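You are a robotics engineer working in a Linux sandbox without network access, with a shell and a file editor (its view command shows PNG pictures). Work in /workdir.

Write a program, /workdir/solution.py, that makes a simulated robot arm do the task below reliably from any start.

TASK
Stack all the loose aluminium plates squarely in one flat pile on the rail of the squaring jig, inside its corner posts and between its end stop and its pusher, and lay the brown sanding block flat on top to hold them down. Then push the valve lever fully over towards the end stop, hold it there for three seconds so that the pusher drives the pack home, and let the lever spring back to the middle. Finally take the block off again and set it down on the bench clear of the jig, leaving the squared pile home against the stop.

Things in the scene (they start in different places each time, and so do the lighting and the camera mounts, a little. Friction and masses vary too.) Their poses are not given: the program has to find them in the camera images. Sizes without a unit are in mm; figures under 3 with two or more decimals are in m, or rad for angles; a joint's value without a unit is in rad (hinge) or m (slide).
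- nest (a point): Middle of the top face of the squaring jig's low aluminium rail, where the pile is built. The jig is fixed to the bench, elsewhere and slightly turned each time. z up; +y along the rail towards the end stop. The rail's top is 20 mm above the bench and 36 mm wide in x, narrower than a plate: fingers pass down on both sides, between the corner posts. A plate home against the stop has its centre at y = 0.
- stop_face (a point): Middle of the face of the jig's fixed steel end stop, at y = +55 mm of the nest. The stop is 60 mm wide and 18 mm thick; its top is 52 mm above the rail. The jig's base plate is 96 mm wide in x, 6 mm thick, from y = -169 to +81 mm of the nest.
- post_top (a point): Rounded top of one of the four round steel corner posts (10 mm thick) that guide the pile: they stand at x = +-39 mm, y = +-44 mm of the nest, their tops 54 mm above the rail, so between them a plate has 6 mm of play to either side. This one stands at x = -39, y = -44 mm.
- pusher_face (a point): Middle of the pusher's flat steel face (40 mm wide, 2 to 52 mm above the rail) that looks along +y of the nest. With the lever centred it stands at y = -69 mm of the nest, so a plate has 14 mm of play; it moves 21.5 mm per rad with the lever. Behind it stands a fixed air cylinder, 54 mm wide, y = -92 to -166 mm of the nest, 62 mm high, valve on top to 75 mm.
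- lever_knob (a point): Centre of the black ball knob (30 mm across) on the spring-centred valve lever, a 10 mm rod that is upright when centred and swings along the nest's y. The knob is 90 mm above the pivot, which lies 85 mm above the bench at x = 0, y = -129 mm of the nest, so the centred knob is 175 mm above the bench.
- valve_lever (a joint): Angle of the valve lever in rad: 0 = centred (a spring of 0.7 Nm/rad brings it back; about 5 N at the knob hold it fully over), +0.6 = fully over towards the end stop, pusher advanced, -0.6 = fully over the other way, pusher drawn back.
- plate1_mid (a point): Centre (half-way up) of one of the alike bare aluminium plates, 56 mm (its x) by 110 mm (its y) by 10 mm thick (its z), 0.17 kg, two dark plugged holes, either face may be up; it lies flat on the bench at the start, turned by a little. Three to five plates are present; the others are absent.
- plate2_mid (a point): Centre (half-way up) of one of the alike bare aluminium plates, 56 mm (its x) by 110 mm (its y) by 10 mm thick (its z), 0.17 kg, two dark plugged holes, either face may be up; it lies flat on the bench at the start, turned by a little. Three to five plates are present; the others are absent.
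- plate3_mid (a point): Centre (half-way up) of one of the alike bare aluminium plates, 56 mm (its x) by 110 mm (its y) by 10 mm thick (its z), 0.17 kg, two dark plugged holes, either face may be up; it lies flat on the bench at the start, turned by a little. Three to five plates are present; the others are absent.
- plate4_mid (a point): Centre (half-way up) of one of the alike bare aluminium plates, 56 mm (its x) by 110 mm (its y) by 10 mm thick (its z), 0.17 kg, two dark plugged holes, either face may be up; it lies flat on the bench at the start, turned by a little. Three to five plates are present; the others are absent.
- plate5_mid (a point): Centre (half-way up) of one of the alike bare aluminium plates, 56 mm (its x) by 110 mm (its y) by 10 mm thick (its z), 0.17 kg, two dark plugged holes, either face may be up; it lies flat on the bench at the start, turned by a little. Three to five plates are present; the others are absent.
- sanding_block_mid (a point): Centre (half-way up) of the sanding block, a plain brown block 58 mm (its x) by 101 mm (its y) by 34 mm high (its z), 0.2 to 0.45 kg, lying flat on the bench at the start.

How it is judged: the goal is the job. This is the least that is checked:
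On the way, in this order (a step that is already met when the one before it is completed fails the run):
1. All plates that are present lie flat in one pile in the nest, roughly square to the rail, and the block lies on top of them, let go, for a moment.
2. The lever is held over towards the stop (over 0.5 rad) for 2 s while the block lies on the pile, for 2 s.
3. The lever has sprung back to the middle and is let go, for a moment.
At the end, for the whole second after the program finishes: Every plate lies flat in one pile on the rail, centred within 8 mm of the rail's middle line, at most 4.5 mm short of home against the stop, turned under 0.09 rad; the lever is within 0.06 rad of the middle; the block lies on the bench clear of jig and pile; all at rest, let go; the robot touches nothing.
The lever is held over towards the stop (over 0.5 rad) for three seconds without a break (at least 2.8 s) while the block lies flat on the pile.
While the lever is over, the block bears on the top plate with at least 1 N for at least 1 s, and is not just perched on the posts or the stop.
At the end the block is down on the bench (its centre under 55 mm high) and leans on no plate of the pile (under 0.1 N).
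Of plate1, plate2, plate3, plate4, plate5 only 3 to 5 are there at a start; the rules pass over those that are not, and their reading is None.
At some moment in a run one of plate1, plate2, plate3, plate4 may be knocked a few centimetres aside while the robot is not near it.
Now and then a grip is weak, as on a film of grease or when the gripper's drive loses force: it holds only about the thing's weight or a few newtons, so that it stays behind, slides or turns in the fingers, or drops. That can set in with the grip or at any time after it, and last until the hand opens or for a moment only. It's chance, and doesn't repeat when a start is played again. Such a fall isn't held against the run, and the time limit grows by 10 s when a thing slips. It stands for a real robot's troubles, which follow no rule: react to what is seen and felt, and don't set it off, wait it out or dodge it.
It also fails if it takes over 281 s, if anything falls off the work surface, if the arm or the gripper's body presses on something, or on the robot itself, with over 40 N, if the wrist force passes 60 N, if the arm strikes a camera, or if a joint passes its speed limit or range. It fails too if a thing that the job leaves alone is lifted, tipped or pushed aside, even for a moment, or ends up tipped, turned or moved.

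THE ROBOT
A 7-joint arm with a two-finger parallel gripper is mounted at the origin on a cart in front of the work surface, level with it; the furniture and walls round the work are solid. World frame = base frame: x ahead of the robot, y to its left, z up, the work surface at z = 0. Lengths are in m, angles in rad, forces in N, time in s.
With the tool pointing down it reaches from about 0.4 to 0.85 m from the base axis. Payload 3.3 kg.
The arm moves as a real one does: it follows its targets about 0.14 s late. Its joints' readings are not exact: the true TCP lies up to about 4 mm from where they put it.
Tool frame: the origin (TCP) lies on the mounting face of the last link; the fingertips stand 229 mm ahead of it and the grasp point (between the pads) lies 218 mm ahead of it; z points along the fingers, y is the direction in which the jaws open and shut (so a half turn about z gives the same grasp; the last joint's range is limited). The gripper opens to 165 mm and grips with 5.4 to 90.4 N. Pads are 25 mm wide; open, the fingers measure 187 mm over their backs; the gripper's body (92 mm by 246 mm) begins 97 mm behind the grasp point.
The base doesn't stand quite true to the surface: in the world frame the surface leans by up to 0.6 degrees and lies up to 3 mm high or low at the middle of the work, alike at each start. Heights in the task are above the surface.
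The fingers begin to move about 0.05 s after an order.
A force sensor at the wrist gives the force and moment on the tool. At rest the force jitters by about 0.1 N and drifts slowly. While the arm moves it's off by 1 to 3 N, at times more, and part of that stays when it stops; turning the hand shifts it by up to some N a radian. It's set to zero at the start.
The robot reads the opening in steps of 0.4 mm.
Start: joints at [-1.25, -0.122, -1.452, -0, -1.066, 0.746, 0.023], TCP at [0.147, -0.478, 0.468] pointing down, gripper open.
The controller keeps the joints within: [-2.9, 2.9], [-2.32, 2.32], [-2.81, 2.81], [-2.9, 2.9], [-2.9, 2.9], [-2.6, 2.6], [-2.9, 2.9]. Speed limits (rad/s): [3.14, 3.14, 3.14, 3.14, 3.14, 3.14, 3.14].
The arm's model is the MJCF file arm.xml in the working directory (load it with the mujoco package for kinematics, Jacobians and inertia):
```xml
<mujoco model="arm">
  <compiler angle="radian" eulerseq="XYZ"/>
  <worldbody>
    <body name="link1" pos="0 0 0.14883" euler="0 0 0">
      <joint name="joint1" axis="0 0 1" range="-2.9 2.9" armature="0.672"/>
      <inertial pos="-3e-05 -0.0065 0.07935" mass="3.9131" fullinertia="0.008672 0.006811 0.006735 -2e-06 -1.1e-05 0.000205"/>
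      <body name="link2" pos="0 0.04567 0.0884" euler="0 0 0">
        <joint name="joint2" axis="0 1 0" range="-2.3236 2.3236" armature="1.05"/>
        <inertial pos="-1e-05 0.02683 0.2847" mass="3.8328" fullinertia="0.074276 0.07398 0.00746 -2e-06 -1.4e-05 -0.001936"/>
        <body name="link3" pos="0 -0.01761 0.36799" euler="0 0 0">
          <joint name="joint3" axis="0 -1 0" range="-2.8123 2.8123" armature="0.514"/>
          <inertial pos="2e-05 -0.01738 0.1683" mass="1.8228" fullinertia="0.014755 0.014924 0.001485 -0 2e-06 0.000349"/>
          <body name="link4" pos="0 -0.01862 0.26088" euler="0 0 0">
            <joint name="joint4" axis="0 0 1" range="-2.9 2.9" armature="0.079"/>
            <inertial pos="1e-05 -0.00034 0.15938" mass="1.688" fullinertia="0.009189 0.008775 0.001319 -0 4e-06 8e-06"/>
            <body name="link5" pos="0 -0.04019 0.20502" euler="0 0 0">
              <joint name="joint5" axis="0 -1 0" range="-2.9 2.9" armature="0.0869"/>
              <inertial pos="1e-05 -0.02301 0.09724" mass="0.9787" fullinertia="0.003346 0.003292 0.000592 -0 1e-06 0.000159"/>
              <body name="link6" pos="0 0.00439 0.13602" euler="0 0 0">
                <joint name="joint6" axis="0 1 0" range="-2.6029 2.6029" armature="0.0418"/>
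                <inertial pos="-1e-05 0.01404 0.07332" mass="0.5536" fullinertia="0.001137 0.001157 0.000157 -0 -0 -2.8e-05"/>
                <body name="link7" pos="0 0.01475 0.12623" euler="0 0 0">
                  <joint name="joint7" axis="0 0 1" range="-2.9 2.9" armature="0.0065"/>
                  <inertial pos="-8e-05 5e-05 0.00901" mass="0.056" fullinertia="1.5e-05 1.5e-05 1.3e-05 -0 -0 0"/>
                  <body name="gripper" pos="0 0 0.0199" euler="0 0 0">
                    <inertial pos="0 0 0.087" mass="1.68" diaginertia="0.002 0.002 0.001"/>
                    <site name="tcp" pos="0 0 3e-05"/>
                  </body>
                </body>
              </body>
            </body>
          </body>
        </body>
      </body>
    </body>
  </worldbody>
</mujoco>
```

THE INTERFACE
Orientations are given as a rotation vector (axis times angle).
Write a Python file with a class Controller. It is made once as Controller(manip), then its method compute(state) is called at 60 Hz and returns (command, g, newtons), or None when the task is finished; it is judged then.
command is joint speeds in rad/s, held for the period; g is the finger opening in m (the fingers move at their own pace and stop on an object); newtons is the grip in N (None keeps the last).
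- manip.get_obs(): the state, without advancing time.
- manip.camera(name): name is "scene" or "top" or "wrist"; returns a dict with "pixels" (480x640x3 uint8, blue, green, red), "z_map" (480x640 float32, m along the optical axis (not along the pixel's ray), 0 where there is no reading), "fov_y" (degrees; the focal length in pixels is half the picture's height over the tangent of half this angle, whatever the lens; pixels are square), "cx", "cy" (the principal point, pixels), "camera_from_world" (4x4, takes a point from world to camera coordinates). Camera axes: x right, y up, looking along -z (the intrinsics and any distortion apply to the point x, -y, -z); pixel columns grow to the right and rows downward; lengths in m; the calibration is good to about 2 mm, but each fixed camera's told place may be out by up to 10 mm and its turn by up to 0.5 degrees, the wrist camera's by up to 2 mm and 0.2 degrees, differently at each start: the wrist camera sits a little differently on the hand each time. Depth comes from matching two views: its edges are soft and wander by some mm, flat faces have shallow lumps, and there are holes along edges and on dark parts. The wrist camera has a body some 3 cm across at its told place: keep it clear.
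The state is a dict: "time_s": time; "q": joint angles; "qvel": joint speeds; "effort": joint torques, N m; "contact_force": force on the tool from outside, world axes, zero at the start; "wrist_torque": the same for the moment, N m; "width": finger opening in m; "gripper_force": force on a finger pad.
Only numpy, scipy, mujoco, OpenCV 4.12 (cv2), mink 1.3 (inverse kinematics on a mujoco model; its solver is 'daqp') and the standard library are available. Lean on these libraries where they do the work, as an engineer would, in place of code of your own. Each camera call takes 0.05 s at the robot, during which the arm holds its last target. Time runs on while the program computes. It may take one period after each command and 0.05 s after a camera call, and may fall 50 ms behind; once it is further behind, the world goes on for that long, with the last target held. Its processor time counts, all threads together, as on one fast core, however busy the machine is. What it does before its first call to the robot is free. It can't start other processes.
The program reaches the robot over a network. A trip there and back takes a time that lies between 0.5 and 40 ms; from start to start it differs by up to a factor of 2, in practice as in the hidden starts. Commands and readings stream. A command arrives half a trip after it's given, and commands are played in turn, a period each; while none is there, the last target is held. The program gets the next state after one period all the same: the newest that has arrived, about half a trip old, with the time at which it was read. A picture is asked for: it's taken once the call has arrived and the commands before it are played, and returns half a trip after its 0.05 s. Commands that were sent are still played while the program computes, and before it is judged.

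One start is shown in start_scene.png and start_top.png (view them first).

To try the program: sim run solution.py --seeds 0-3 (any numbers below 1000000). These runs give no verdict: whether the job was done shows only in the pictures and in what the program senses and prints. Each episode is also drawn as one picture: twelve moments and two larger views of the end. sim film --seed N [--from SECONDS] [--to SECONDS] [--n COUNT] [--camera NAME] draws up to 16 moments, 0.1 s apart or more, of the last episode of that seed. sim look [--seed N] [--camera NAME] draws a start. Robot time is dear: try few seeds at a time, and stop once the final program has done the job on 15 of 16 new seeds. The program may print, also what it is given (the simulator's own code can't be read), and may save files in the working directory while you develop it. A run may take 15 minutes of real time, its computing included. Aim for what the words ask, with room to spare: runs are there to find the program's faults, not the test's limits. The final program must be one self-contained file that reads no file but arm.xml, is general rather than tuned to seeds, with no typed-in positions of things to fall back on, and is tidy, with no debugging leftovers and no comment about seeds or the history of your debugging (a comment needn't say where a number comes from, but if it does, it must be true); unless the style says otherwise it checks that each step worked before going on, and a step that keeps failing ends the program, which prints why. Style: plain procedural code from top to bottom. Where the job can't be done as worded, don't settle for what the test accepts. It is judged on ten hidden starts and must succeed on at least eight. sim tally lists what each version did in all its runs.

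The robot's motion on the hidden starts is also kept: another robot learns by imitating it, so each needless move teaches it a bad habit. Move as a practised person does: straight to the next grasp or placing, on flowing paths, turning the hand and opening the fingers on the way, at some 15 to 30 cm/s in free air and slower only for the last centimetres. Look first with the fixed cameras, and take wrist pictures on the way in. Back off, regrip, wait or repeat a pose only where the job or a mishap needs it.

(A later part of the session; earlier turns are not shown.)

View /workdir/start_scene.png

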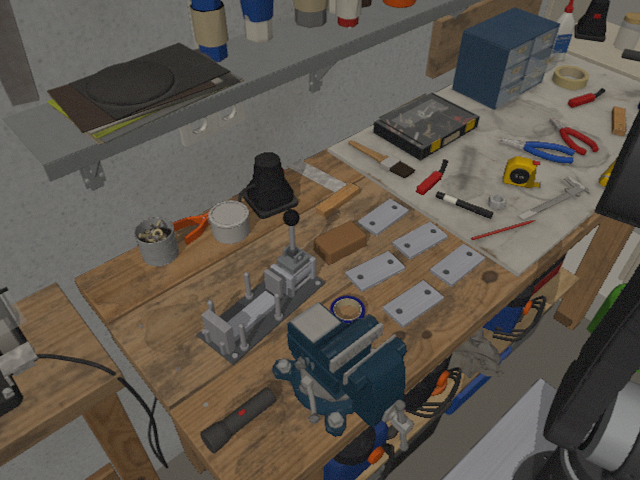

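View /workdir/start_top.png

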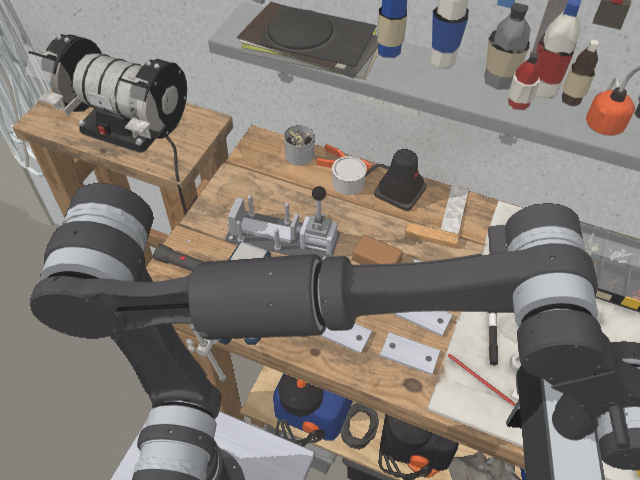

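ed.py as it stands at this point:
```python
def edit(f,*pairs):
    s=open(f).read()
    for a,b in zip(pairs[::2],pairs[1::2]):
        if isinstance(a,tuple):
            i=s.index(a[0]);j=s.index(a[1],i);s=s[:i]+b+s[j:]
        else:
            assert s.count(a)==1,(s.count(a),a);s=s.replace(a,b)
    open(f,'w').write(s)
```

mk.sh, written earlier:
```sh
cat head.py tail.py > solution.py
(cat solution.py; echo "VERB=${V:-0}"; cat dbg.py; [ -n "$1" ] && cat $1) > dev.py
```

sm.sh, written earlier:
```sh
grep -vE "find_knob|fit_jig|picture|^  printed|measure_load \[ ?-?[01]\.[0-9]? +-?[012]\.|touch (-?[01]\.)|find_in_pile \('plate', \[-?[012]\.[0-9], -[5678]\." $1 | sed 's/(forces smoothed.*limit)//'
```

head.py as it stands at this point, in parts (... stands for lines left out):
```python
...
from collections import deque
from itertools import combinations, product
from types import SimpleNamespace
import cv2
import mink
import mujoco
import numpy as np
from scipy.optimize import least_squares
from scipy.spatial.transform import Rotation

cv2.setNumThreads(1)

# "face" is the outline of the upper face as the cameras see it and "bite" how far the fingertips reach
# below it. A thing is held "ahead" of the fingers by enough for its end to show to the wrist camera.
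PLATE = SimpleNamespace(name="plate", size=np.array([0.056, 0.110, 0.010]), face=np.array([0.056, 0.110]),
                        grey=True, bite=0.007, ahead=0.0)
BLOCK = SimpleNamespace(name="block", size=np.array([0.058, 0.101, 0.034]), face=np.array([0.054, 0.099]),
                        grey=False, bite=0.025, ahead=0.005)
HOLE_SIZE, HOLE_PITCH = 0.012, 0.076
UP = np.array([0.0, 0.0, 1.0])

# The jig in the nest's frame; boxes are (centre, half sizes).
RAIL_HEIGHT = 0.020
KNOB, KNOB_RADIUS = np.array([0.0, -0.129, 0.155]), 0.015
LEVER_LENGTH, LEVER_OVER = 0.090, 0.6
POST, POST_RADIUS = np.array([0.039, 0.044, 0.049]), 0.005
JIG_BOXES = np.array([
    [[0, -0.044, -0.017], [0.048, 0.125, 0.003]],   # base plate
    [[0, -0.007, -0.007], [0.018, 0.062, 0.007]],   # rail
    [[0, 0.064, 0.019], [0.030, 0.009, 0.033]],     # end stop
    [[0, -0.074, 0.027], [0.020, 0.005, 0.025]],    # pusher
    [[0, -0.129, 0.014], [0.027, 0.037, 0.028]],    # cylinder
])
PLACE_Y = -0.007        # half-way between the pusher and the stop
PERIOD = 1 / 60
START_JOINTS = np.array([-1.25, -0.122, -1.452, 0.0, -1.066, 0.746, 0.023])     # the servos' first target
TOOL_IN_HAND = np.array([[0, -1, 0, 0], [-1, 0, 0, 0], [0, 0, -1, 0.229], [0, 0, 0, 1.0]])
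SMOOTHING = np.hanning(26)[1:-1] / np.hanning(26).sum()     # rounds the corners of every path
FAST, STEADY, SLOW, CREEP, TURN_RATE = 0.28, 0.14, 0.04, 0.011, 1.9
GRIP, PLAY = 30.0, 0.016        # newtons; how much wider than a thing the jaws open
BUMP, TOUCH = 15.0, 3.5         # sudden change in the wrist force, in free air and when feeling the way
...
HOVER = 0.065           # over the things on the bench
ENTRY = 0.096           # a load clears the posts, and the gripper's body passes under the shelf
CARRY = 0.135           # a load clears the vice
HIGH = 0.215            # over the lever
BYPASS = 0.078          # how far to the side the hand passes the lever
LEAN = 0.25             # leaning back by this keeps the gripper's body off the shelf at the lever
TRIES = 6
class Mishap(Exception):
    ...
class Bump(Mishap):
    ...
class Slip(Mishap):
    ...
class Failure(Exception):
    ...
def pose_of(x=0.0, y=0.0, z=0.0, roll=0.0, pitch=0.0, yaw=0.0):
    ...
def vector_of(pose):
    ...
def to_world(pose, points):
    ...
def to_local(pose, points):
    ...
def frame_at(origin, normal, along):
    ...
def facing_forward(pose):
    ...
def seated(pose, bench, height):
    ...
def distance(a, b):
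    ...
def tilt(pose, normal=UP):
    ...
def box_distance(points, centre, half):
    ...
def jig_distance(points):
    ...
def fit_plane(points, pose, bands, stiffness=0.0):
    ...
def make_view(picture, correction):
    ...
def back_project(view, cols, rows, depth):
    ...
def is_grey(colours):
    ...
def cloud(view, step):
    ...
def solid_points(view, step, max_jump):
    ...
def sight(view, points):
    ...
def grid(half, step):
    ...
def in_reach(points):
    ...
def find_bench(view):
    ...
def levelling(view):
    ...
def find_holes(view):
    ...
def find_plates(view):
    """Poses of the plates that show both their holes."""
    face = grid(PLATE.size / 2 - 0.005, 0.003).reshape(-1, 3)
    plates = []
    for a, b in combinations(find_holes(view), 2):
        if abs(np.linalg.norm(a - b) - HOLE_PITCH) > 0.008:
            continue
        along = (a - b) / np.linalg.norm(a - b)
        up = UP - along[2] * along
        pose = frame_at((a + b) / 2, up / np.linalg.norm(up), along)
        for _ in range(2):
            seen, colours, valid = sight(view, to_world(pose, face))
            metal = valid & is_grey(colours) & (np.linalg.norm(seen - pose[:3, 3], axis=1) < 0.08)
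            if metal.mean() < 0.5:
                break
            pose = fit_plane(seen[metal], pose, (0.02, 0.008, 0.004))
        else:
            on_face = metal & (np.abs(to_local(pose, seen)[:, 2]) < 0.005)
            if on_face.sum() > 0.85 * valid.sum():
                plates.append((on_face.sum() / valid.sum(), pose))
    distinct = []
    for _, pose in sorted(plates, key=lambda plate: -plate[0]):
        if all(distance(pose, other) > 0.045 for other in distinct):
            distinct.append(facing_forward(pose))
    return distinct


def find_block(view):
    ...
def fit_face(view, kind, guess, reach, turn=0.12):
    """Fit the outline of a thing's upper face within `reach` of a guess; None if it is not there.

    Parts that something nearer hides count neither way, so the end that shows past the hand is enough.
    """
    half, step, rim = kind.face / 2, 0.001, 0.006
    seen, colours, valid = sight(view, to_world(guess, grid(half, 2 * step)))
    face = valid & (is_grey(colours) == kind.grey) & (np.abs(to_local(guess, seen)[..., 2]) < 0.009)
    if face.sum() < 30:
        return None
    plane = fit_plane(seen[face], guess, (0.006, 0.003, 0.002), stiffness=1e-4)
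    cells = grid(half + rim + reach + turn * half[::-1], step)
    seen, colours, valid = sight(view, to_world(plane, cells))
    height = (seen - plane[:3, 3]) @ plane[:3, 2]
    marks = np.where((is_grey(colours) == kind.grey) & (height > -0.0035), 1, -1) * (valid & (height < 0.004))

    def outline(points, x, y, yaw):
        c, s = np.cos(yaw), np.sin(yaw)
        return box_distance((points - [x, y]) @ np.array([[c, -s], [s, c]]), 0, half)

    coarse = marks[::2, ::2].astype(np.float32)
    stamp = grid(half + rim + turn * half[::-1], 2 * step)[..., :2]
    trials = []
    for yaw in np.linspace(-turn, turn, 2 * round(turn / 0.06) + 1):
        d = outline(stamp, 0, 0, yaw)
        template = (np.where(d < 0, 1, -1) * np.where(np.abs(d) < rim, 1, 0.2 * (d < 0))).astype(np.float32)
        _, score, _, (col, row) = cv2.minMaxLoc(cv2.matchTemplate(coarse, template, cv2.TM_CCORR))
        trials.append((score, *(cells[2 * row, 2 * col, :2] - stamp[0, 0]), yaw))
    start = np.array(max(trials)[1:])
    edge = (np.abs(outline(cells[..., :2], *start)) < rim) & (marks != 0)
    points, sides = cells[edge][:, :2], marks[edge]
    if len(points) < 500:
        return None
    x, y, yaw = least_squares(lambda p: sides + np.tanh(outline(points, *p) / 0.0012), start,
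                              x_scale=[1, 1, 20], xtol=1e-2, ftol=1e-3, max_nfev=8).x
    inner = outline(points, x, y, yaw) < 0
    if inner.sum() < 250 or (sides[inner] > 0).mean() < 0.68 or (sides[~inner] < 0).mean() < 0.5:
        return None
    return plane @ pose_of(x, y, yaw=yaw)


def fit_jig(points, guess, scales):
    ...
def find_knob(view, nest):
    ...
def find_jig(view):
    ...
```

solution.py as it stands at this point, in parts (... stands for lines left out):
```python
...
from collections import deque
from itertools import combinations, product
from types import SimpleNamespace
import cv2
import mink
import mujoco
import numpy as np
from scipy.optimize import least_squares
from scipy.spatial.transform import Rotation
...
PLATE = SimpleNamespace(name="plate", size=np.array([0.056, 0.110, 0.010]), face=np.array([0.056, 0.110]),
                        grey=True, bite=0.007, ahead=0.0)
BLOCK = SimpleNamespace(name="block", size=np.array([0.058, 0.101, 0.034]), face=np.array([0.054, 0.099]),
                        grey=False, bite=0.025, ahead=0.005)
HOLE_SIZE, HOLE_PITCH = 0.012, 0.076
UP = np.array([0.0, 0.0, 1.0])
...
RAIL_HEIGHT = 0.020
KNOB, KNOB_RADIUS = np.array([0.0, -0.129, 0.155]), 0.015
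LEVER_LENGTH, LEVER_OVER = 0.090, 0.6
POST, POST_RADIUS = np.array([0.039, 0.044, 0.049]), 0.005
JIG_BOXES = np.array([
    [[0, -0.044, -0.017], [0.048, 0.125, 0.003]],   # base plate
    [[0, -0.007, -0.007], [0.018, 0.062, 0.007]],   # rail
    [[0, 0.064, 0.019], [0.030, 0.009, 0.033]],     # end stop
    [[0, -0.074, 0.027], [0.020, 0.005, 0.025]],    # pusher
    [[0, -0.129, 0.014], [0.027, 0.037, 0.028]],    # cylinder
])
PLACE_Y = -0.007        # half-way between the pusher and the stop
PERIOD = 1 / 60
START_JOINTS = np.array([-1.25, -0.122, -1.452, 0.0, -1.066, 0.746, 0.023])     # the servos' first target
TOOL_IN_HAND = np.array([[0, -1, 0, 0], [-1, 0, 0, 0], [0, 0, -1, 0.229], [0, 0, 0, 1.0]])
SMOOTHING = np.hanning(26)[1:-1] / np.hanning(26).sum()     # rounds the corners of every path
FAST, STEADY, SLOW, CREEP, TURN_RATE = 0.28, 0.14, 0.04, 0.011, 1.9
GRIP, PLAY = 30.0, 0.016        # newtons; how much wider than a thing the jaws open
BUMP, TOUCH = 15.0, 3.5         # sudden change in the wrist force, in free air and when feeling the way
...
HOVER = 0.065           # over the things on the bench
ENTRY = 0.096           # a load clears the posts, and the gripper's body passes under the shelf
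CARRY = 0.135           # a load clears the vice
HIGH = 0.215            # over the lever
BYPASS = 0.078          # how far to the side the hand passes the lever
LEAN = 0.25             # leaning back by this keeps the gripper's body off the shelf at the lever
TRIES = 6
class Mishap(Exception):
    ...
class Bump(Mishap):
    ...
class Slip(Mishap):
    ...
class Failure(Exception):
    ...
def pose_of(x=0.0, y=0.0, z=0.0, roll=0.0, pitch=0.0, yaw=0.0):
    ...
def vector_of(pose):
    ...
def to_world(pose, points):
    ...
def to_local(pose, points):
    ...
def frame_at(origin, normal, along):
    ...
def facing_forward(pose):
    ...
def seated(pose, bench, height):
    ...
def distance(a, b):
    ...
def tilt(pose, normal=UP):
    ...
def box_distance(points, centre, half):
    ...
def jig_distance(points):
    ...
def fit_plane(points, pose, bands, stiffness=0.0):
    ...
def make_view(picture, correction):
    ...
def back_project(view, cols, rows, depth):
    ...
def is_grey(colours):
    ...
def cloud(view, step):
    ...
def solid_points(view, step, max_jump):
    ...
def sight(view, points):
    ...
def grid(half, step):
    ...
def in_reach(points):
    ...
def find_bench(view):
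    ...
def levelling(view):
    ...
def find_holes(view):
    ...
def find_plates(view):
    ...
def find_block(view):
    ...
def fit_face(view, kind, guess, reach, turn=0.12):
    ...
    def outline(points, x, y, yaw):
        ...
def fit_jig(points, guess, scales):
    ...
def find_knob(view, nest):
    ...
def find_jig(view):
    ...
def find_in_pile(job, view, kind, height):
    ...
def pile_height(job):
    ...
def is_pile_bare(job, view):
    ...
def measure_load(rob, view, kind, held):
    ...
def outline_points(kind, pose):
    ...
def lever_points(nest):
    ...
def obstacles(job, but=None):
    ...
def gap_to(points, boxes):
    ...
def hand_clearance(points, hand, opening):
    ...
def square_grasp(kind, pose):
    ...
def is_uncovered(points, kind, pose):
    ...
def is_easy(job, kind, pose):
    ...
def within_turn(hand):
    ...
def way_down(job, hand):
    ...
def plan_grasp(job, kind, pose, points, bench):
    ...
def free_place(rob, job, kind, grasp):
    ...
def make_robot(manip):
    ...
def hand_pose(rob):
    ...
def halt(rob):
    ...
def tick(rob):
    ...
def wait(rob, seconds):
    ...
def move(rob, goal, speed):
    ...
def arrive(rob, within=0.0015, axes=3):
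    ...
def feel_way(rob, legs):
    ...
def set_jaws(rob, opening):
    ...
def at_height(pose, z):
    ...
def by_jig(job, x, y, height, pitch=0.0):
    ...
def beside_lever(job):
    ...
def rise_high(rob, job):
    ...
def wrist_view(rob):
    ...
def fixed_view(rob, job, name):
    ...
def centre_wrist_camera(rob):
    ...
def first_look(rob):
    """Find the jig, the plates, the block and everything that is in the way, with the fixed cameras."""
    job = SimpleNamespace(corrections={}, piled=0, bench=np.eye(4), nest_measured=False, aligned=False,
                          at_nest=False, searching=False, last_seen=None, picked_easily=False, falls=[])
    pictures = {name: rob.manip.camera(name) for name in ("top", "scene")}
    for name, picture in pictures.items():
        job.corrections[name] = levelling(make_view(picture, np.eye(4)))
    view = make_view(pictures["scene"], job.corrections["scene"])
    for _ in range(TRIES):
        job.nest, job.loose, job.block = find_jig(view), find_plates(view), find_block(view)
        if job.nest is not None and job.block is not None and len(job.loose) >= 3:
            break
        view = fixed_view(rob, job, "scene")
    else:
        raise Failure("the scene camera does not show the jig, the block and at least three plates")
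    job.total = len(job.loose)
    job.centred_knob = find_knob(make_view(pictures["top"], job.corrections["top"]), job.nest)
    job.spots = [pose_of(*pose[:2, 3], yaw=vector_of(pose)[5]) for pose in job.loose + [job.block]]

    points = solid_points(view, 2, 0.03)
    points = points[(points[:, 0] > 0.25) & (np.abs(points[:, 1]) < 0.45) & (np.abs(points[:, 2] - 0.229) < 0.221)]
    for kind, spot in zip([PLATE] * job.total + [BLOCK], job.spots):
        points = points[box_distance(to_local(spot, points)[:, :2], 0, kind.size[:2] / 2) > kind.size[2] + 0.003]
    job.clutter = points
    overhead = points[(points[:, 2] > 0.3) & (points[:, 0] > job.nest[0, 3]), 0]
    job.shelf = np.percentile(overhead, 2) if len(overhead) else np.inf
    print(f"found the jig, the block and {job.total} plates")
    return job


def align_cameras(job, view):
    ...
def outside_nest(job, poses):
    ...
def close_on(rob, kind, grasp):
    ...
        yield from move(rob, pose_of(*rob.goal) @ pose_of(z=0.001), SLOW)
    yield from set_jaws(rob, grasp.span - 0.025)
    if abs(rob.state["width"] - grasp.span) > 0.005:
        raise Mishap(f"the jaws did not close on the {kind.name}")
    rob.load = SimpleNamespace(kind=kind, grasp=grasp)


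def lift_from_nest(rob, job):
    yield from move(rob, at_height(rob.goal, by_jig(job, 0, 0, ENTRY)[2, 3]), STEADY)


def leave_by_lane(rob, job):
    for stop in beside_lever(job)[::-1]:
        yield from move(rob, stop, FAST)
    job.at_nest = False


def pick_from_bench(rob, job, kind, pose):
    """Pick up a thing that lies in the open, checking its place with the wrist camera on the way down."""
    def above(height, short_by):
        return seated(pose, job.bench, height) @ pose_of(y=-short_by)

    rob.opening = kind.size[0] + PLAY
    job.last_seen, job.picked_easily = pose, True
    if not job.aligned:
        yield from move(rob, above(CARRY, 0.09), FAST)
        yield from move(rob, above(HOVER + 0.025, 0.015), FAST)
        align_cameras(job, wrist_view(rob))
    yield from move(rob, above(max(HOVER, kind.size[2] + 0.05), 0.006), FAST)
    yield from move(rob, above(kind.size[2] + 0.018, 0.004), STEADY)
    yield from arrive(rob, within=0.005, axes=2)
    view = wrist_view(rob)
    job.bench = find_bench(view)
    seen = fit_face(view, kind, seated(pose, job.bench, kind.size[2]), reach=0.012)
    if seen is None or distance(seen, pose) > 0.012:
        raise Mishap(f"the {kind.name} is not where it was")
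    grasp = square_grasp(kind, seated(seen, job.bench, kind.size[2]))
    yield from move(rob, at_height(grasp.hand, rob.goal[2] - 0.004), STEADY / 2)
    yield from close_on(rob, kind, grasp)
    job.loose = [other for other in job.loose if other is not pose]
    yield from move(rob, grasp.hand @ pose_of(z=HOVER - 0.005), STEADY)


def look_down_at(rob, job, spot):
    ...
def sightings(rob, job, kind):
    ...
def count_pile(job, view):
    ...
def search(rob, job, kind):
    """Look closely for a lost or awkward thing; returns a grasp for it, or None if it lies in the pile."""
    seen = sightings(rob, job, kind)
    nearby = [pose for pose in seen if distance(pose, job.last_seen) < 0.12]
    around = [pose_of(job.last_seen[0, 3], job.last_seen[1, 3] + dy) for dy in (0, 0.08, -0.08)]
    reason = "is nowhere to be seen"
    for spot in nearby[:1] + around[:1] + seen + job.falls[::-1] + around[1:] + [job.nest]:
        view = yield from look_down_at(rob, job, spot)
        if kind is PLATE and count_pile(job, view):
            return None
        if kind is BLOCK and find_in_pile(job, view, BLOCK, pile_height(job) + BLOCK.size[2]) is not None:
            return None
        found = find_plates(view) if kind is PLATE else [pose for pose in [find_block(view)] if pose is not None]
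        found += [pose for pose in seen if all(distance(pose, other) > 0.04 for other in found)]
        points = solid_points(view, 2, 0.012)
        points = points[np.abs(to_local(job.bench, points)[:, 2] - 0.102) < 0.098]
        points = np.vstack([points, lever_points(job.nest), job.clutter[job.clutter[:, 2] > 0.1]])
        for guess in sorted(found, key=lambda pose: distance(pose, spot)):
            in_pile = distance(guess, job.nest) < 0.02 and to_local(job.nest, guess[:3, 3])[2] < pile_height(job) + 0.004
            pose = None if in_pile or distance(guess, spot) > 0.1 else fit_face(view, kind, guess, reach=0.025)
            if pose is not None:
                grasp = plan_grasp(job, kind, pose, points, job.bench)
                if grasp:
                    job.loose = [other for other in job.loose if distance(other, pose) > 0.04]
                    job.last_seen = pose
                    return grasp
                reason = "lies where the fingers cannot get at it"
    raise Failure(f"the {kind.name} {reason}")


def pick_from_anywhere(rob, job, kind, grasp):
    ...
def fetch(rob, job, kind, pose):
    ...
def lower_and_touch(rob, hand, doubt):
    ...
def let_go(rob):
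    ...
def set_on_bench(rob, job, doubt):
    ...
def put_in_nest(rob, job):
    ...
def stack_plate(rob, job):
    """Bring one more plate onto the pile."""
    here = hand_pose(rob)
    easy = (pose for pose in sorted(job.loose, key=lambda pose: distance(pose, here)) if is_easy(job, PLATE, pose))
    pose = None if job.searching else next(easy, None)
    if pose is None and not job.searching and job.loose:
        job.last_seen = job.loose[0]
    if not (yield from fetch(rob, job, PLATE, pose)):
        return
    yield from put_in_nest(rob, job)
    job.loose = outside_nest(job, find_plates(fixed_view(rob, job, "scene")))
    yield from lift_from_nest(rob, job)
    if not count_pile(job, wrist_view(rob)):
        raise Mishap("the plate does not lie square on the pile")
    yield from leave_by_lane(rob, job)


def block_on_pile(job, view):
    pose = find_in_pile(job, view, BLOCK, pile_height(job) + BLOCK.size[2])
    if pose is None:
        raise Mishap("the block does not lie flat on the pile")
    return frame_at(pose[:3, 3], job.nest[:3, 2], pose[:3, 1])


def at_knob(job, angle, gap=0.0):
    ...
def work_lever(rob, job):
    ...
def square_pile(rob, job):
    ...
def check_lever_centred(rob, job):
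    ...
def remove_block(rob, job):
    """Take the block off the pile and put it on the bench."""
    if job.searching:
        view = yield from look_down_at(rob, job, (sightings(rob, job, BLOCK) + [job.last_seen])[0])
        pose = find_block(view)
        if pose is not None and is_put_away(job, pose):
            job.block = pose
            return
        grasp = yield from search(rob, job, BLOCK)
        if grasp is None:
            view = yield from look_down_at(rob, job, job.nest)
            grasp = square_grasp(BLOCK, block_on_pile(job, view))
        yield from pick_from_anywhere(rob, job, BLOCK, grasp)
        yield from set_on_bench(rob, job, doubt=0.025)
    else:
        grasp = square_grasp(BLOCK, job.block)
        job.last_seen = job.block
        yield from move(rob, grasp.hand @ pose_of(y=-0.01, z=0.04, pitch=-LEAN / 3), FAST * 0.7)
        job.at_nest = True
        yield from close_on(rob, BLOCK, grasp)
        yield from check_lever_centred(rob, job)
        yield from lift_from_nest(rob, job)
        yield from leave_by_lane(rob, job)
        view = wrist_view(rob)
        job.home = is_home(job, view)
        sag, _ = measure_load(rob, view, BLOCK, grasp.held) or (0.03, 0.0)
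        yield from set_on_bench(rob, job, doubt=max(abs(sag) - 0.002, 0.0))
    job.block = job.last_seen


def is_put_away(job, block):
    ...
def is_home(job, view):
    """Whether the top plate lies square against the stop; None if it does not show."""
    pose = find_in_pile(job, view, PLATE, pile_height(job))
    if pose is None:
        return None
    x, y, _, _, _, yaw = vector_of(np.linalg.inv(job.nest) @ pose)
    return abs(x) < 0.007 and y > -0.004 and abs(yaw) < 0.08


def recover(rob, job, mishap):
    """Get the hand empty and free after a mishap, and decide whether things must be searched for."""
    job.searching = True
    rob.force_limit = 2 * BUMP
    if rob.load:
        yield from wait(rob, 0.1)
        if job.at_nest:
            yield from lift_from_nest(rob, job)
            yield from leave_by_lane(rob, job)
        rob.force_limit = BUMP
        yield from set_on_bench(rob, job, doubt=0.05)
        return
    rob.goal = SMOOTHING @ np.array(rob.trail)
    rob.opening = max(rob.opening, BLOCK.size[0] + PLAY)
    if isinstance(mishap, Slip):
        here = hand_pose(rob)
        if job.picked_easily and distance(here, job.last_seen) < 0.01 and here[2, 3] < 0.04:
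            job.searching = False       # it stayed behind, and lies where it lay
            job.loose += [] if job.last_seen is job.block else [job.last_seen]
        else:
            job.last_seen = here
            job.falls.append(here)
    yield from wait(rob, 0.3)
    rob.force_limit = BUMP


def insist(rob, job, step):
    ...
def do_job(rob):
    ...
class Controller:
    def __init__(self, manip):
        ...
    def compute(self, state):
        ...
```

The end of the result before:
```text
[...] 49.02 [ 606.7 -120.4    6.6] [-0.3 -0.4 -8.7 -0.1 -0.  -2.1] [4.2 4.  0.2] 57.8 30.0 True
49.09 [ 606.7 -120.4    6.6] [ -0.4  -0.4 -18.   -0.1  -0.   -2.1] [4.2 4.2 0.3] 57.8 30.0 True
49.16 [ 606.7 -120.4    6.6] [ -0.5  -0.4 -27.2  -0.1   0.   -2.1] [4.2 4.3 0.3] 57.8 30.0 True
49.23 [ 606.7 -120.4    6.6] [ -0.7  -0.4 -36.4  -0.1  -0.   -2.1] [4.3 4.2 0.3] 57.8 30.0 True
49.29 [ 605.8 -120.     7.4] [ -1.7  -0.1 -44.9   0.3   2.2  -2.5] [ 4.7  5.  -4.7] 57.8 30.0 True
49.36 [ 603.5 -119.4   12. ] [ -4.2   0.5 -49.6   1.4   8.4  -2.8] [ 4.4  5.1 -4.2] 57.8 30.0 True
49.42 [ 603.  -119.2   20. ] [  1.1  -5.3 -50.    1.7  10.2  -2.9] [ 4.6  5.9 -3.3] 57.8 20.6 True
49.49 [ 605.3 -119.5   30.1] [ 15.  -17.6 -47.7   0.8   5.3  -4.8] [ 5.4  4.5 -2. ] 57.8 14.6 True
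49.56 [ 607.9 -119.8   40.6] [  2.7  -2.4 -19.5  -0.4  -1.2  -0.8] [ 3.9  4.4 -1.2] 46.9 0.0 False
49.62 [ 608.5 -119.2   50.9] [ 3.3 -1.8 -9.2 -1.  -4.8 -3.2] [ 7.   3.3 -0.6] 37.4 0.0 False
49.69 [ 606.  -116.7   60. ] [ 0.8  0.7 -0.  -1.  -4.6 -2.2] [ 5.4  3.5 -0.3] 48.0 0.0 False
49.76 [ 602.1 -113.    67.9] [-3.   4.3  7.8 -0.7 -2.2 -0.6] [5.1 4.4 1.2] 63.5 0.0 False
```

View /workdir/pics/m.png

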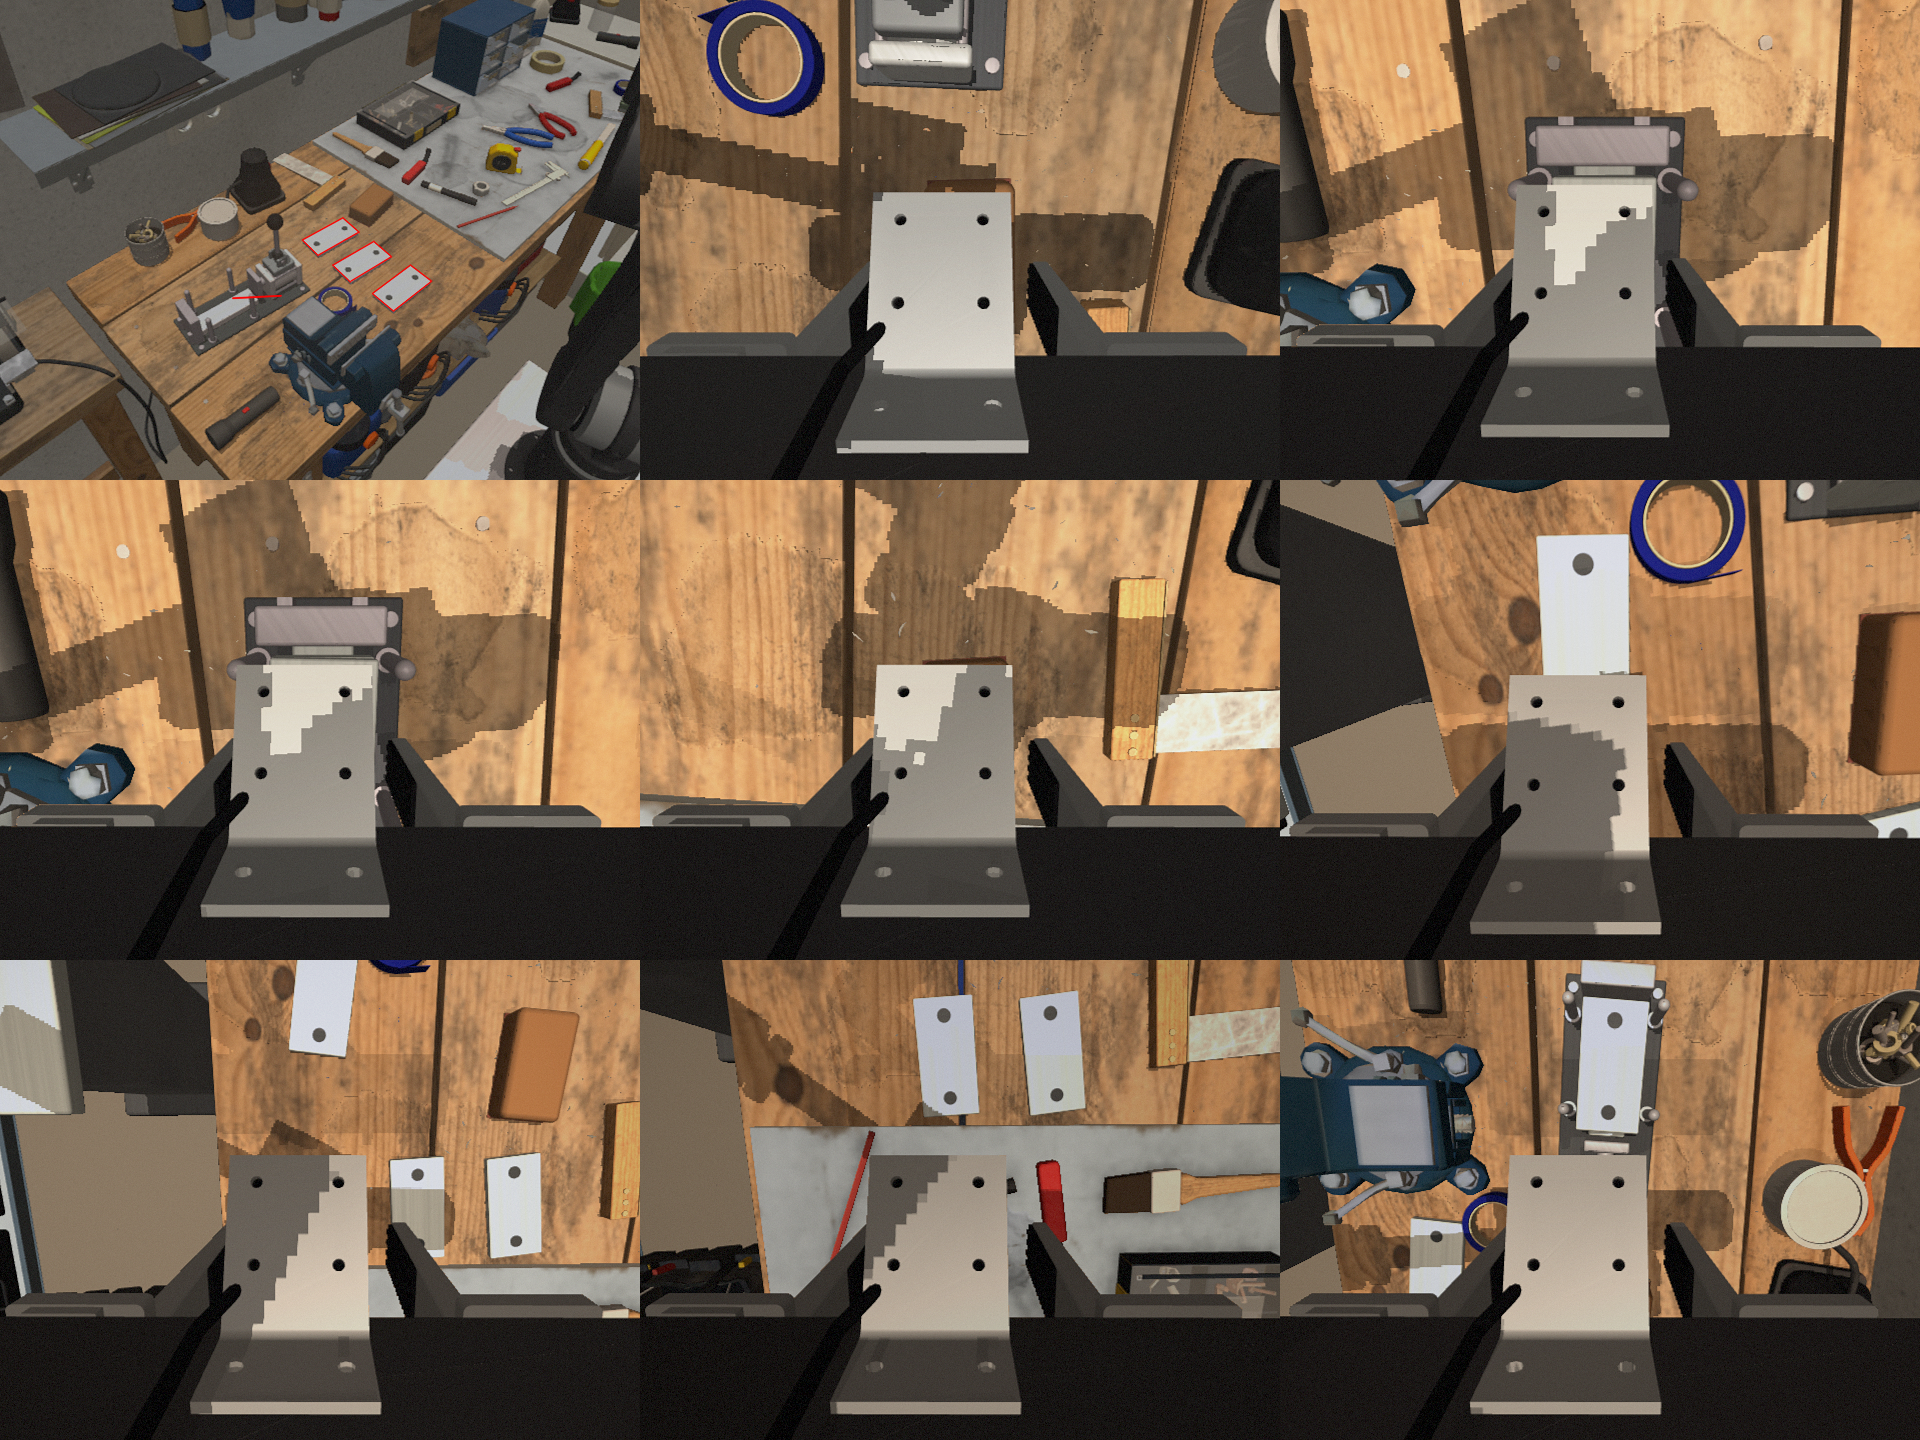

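```bash
cd /workdir; rm d/r_*; python - <<'E'
from ed import edit
edit('head.py',
'bite=0.007, ahead=0.0)','bite=0.007, ahead=0.002)',
'''            if on_face.sum() > 0.85 * valid.sum():
''','''            to_camera = view.pose[:3, 3] - pose[:3, 3]
            if on_face.sum() > 0.85 * valid.sum() and tilt(pose, to_camera / np.linalg.norm(to_camera)) < 1.15:
''',
('    seen, colours, valid = sight(view, to_world(guess, grid(half, 2 * step)))','    face = '),
'    seen, colours, valid = sight(view, to_world(guess, grid(half + reach / 2, 2 * step)))\n',
('    inner = outline(points, x, y, yaw) < 0','    return plane @'),'''    inner = outline(points, x, y, yaw) < 0
    flank = np.abs((points - [x, y]) @ [np.cos(yaw), np.sin(yaw)]) > half[0]
    if inner.sum() < 250 or flank.sum() < 20 or (sides[inner] > 0).mean() < 0.68:
        return None
    if (sides[~inner] < 0).mean() < 0.5 or (sides[flank] < 0).mean() < 0.35:
        return None
''')
edit('tail.py',
'''    job.total = len(job.loose)
''','''    job.total = len(job.loose)
''',
'job.nest, job.loose, job.block = find_jig(view), find_plates(view), find_block(view)','''job.nest, job.block = find_jig(view), find_block(view)
        job.loose = [pose for pose in find_plates(view) if pose[2, 3] < 0.02]''',
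'0.05), 0.006), FAST)','0.05), kind.ahead + 0.010), FAST)',
'0.018, 0.004), STEADY)','0.022, kind.ahead + 0.008), STEADY)',
'''    if seen is None or distance(seen, pose) > 0.012:
''','''    if seen is None or distance(seen, pose) > 0.012:
        moved = fit_face(view, kind, seated(pose, job.bench, kind.size[2]), reach=0.08, turn=0.48)
        job.last_seen = pose if moved is None else moved
''',
'rob.goal[2] - 0.004), STEADY / 2)','rob.goal[2] - 0.006), STEADY / 2)',
('    job.loose = outside_nest(job, find_plates(fixed_view','\n\ndef block_on_pile'),'''    job.loose = outside_nest(job, find_plates(fixed_view(rob, job, "scene")))
    if job.piled + 1 + len(job.loose) < job.total:
        job.leads += [pose for pose in outside_nest(job, find_plates(fixed_view(rob, job, "top")))
                      if all(distance(pose, other) > 0.04 for other in job.loose)]
    yield from leave_nest(rob, job)
    if not count_pile(job, wrist_view(rob)):
        raise Mishap("the plate does not lie square on the pile")
''',
('def lift_from_nest','def pick_from_bench'),'''def leave_nest(rob, job):
    """Lift out of the nest and take the lane past the lever, from where the wrist camera sees the pile."""
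    yield from move(rob, at_height(rob.goal, by_jig(job, 0, 0, ENTRY)[2, 3]), STEADY)
    for stop in beside_lever(job)[::-1]:
        yield from move(rob, stop, FAST * 0.85)
    job.at_nest = False


''',
'''        yield from lift_from_nest(rob, job)
        yield from leave_by_lane(rob, job)
        view''','''        yield from leave_nest(rob, job)
        view''',
'''            yield from lift_from_nest(rob, job)
            yield from leave_by_lane(rob, job)
''','''            yield from leave_nest(rob, job)
''',
'''    if pose is None and not job.searching and job.loose:
        job.last_seen = job.loose[0]
''','''    if pose is None and not job.searching:
        job.last_seen = (job.loose + job.leads[::-1] + job.spots)[0]
''',
'y > -0.004 and','y > -0.003 and',
'< 0.01 and here[2, 3] < 0.04','< 0.015 and here[2, 3] < HOVER',
'''        found += [pose for pose in seen if all(distance(pose, other) > 0.04 for other in found)]
''','''        lying = fit_face(view, kind, seated(pose_of(*spot[:2, 3]), job.bench, kind.size[2]), reach=0.08, turn=np.pi / 2)
        for pose in seen + ([] if lying is None else [lying]):
            found += [pose] * all(distance(pose, other) > 0.04 for other in found)
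''',
'distance(guess, spot) > 0.1 else','distance(guess, spot) > 0.12 else')
s=open('tail.py').read().replace('job.falls','job.leads').replace('falls=[]','leads=[]');open('tail.py','w').write(s)
E
cat > inj.py <<'E'
def inject(s, st, r):
    if s.rng is None:
        s.rng = np.random.default_rng(int(abs(s.mm.pics[1][1]['camera_from_world'][0,3])*1e6)+SALT); s.left = NDROP; s.t0 = None; s.until = -1
    t = st['time_s']; load = s.robot.load
    if load and not s.had:
        s.t0 = t + s.rng.uniform(*WHEN) if s.left and load.kind.name in KINDS and s.rng.random() < PROB else None
    s.had = bool(load)
    if load and s.t0 and t > s.t0:
        s.t0 = None; s.left -= 1; s.until = t + 0.22; s.g = load.grasp.span + .004
        print(f'{t:.1f} INJECT drop at', _v(hand_pose(s.robot))[:3])
    return (r[0], s.g, r[2]) if t < s.until else r
E
(echo "SALT=0;NDROP=2;WHEN=(.6,2.3);KINDS=('plate',);PROB=.6"; cat inj.py) > i1.py; sh mk.sh i1.py; sim run dev.py --seeds 3-8 > o.txt; sh sm.sh o.txt
```

```text
seed 3: ran (71.95 s, 0.82 s of it while the program computed)
  peaks : {'wrist_N': 12.1, 'joint_speed': 0.49}
    found the jig, the block and 4 plates
    27.2 INJECT drop at [596.4, -234.1, 65.1]
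    27.6 s: the plate slipped out of the fingers
      [29.55] find_in_pile ('plate', None) (0ms)
      [29.55] plan_grasp ([566.5, -219.3, 23.5, 323.8, 0.2, -40.0], ([0.0, 2.0, 7.0, -0.0, 0.0, 0.0], np.float64(0.07200000000000001), True)) (8ms)
    34.0 INJECT drop at [516.7, -69.9, 121.0]
    34.3 s: the plate slipped out of the fingers
      [36.23] find_in_pile ('plate', None) (0ms)
      [36.23] plan_grasp ([509.7, -43.5, 18.6, 74.2, 280.5, 31.8], ([0.9, 1.7, 6.9, 41.1, 129.5, -2.7], np.float64(0.07200000000000001), False)) (16ms)
    setting the plate down to get a better grip
      [42.62] touch 5.5
      [44.81] find_in_pile ('plate', None) (0ms)
      [44.81] plan_grasp ([500.0, -114.0, 8.5, 3.0, 16.4, -71.1], ([0.0, 2.0, 7.0, -0.0, 0.0, 0.0], np.float64(0.07200000000000001), True)) (4ms)
    4 plates are stacked
      [56.50] measure_load [3. 0.] (4ms)
      [59.20] find_in_pile ('block', [-1.5, -6.9, 73.9, 6.1, -4.4, -3.4]) (12ms)
      [61.33] find_in_pile ('block', [-1.3, -2.6, 73.9, 2.8, -3.8, -9.0]) (15ms)
      [67.64] find_in_pile ('plate', [-1.1, -0.1, 40.0, -0.6, -2.6, -2.2]) (12ms)
      [67.64] measure_load [2.1 0.2] (0ms)
    done: the pile is home and the block is on the bench
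    log /workdir/d/r_197745.pkl
seed 4: ran (40.19 s, 1.79 s of it while the program computed)
  peaks : {'wrist_N': 4.26, 'joint_speed': 0.43}
    found the jig, the block and 3 plates
    5.7 INJECT drop at [525.2, 105.8, 130.9]
    6.1 s: the plate slipped out of the fingers
      [7.77] find_in_pile ('plate', None) (16ms)
      [7.77] plan_grasp ([496.5, 149.0, 7.3, -1.4, 14.5, -97.5], None) (92ms)
      [9.43] find_in_pile ('plate', None) (0ms)
      [9.43] plan_grasp ([604.8, -116.2, 4.6, 4.4, 16.0, -118.2], ([0.0, 2.0, 7.0, 0.0, 0.0, 0.0], np.float64(0.07200000000000001), True)) (12ms)
    13.2 INJECT drop at [605.3, -118.1, 29.0]
    13.6 s: the plate slipped out of the fingers
      [15.49] find_in_pile ('plate', None) (0ms)
      [15.49] plan_grasp ([602.4, -116.0, 4.6, 1.8, 15.5, -121.1], ([0.0, 2.0, 7.0, -0.0, 0.0, 0.0], np.float64(0.07200000000000001), True)) (12ms)
      [32.78] find_in_pile ('plate', None) (4ms)
      [32.99] find_in_pile ('plate', None) (0ms)
      [34.41] find_in_pile ('plate', None) (16ms)
      [34.41] plan_grasp ([496.6, 148.9, 7.3, -1.0, 12.8, -96.5], None) (88ms)
      [35.63] find_in_pile ('plate', None) (0ms)
      [36.81] find_in_pile ('plate', None) (0ms)
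      [38.48] find_in_pile ('plate', None) (16ms)
      [38.48] plan_grasp ([496.8, 148.7, 7.4, -1.6, 12.1, -101.5], None) (88ms)
    giving up: the plate lies where the fingers cannot get at it
    log /workdir/d/r_190203.pkl
seed 5: ran (29.4 s, 1.26 s of it while the program computed)
  peaks : {'wrist_N': 15.76, 'joint_speed': 0.69}
    found the jig, the block and 3 plates
    6.1 INJECT drop at [517.9, 99.4, 135.0]
      [6.25] measure_load None (0ms)
    6.2 s: the plate has shifted in the fingers
    6.5 s: the plate slipped out of the fingers
      [8.13] find_in_pile ('plate', None) (20ms)
      [8.13] plan_grasp ([505.0, 153.5, 7.6, -1.4, 16.1, -177.4], ([0.0, -10.0, 7.0, -0.0, 0.0, -4712.4], np.float64(0.126), False)) (104ms)
    setting the plate down to get a better grip
    13.3 INJECT drop at [516.3, 151.9, 161.4]
    13.6 s: the plate slipped out of the fingers
      [15.28] find_in_pile ('plate', None) (12ms)
      [15.28] plan_grasp ([527.9, 153.6, 25.8, 4.1, -985.1, 1.7], ([-5.9, 2.0, 3.8, 4.5, -1001.5, 2.5], np.float64(0.064), False)) (68ms)
    18.2 s: the jaws did not close on the plate
      [20.23] find_in_pile ('plate', None) (12ms)
      [20.23] plan_grasp ([527.8, 153.8, 25.6, -7.6, -985.2, -5.2], ([-5.9, 2.0, 3.8, -7.1, -1001.7, -3.9], np.float64(0.07200000000000001), False)) (64ms)
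    23.1 s: the hand ran into something
      [25.14] find_in_pile ('plate', None) (16ms)
      [25.14] plan_grasp ([527.7, 153.6, 25.5, 1.9, -989.3, 7.1], ([-5.9, 2.0, 3.7, -9.1, -1005.8, -5.0], np.float64(0.064), False)) (72ms)
    28.0 s: the jaws did not close on the plate
    giving up: stack_plate keeps failing: the jaws did not close on the plate
    log /workdir/d/r_187125.pkl
seed 6: ran (74.62 s, 0.61 s of it while the program computed)
  peaks : {'wrist_N': 13.27, 'joint_speed': 0.69}
    found the jig, the block and 5 plates
    21.0 INJECT drop at [572.6, 142.0, 103.4]
    21.4 s: the plate slipped out of the fingers
      [23.32] find_in_pile ('plate', [2.0, -4.4, 30.5, -0.4, 0.5, -34.3]) (12ms)
    27.3 INJECT drop at [584.1, -201.5, 82.1]
    27.7 s: the plate slipped out of the fingers
      [29.51] find_in_pile ('plate', None) (0ms)
      [29.51] plan_grasp ([544.0, -138.0, 8.2, 0.0, 16.4, 1.1], ([-0.0, 2.0, 7.0, -0.0, 0.0, -4712.4], np.float64(0.126), False)) (24ms)
    setting the plate down to get a better grip
      [39.83] find_in_pile ('plate', None) (0ms)
      [39.83] plan_grasp ([405.8, -123.0, 10.7, 0.3, 18.5, -24.1], ([-0.0, 2.0, 7.0, 0.0, 0.0, 0.0], np.float64(0.07200000000000001), True)) (8ms)
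    5 plates are stacked
      [59.23] measure_load [2.4 0.1] (0ms)
      [61.83] find_in_pile ('block', [-1.5, -6.8, 83.9, 6.2, -3.0, 1.7]) (8ms)
      [64.00] find_in_pile ('block', [-1.5, -0.9, 83.8, 0.0, -4.1, -0.4]) (20ms)
      [70.26] find_in_pile ('plate', [-1.2, 0.3, 50.0, 0.2, -0.3, 4.4]) (12ms)
      [70.26] measure_load [ 2.3 -0.9] (0ms)
    done: the pile is home and the block is on the bench
    log /workdir/d/r_216798.pkl
seed 7: ran (76.48 s, 1.13 s of it while the program computed)
  peaks : {'wrist_N': 10.69, 'joint_speed': 0.69}
    found the jig, the block and 3 plates
    13.4 INJECT drop at [503.6, 41.7, 136.2]
    13.8 s: the plate slipped out of the fingers
      [15.50] find_in_pile ('plate', None) (8ms)
      [15.50] plan_grasp ([497.0, 108.6, 8.6, -0.4, 16.8, -1.5], ([0.0, -10.0, 7.0, -0.0, 0.0, -4712.4], np.float64(0.126), False)) (96ms)
    19.4 s: the plate slipped out of the fingers
      [21.88] find_in_pile ('plate', None) (8ms)
      [21.88] plan_grasp ([497.0, 107.1, 8.5, -0.9, 15.2, 3.9], ([0.0, -10.0, 7.0, -0.0, 0.0, -4712.4], np.float64(0.126), False)) (96ms)
    setting the plate down to get a better grip
      [32.98] find_in_pile ('plate', None) (0ms)
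      [32.98] plan_grasp ([600.1, -116.9, 6.2, 0.3, 13.8, -174.0], ([-0.0, 2.0, 7.0, -0.0, 0.0, 0.0], np.float64(0.07200000000000001), True)) (8ms)
    37.0 INJECT drop at [587.6, -102.7, 59.1]
    37.4 s: the plate slipped out of the fingers
      [39.20] find_in_pile ('plate', None) (0ms)
      [39.20] plan_grasp ([562.0, -68.3, 6.8, 0.5, 14.0, -124.1], ([0.0, 2.0, 7.0, -0.0, 0.0, 0.0], np.float64(0.07200000000000001), True)) (8ms)
    3 plates are stacked
      [60.60] measure_load [2.3 0.7] (4ms)
      [63.41] find_in_pile ('block', [-1.6, -6.7, 63.5, 3.7, -3.3, -3.8]) (12ms)
      [65.45] find_in_pile ('block', [-1.4, -1.7, 63.7, 1.0, -1.9, -2.6]) (16ms)
      [71.88] find_in_pile ('plate', [-1.1, 1.2, 29.9, -1.0, -2.1, 2.1]) (12ms)
    done: the pile is home and the block is on the bench
    log /workdir/d/r_190030.pkl
seed 8: ran (99.96 s, 1.44 s of it while the program computed)
  peaks : {'wrist_N': 26.95, 'joint_speed': 0.69}
    found the jig, the block and 5 plates
    12.1 s: the plate slipped out of the fingers
    15.1 INJECT drop at [500.7, -76.4, 92.4]
    15.5 s: the plate slipped out of the fingers
      [17.35] find_in_pile ('plate', None) (4ms)
      [17.35] plan_grasp ([526.2, -28.8, 18.8, 107.9, 267.3, -92.8], ([0.9, 26.7, 6.9, 42.0, 129.9, -2.7], np.float64(0.07200000000000001), False)) (80ms)
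    20.1 s: the hand ran into something
    20.8 s: the hand ran into something
      [22.84] find_in_pile ('plate', None) (0ms)
      [22.84] plan_grasp ([535.0, -35.0, 17.9, 43.7, 253.5, 175.3], ([0.8, 1.7, 6.9, 41.8, 113.5, -2.4], np.float64(0.07200000000000001), False)) (28ms)
    setting the plate down to get a better grip
      [29.57] touch 2.9
      [31.81] find_in_pile ('plate', None) (0ms)
      [31.81] plan_grasp ([404.7, -47.9, 10.0, 1.8, 14.0, -107.5], ([0.0, 2.0, 7.0, 0.0, 0.0, 0.0], np.float64(0.07200000000000001), True)) (8ms)
    44.5 INJECT drop at [531.5, 100.1, 126.3]
    44.9 s: the plate slipped out of the fingers
      [46.61] find_in_pile ('plate', None) (16ms)
      [46.61] plan_grasp ([496.6, 145.9, 14.4, 2.8, 278.7, -1.3], ([0.0, 2.9, 6.9, -131.8, 1.8, -4712.3], np.float64(0.126), False)) (164ms)
    setting the plate down to get a better grip
      [57.44] find_in_pile ('plate', None) (0ms)
      [57.44] plan_grasp ([503.7, -118.7, 8.6, -0.3, 12.9, -106.6], ([0.0, 2.0, 7.0, -0.0, 0.0, 0.0], np.float64(0.07200000000000001), True)) (8ms)
    5 plates are stacked
      [84.66] measure_load [ 2.4 -0.4] (0ms)
      [87.27] find_in_pile ('block', [-1.1, -6.3, 84.0, 8.9, -4.8, 5.6]) (11ms)
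      [89.36] find_in_pile ('block', [-1.2, -0.4, 83.7, 1.0, -3.7, -7.4]) (16ms)
      [95.60] find_in_pile ('plate', [-0.8, 0.3, 50.0, -0.0, -2.4, -3.0]) (16ms)
    done: the pile is home and the block is on the bench
    log /workdir/d/r_182922.pkl
6 run
```

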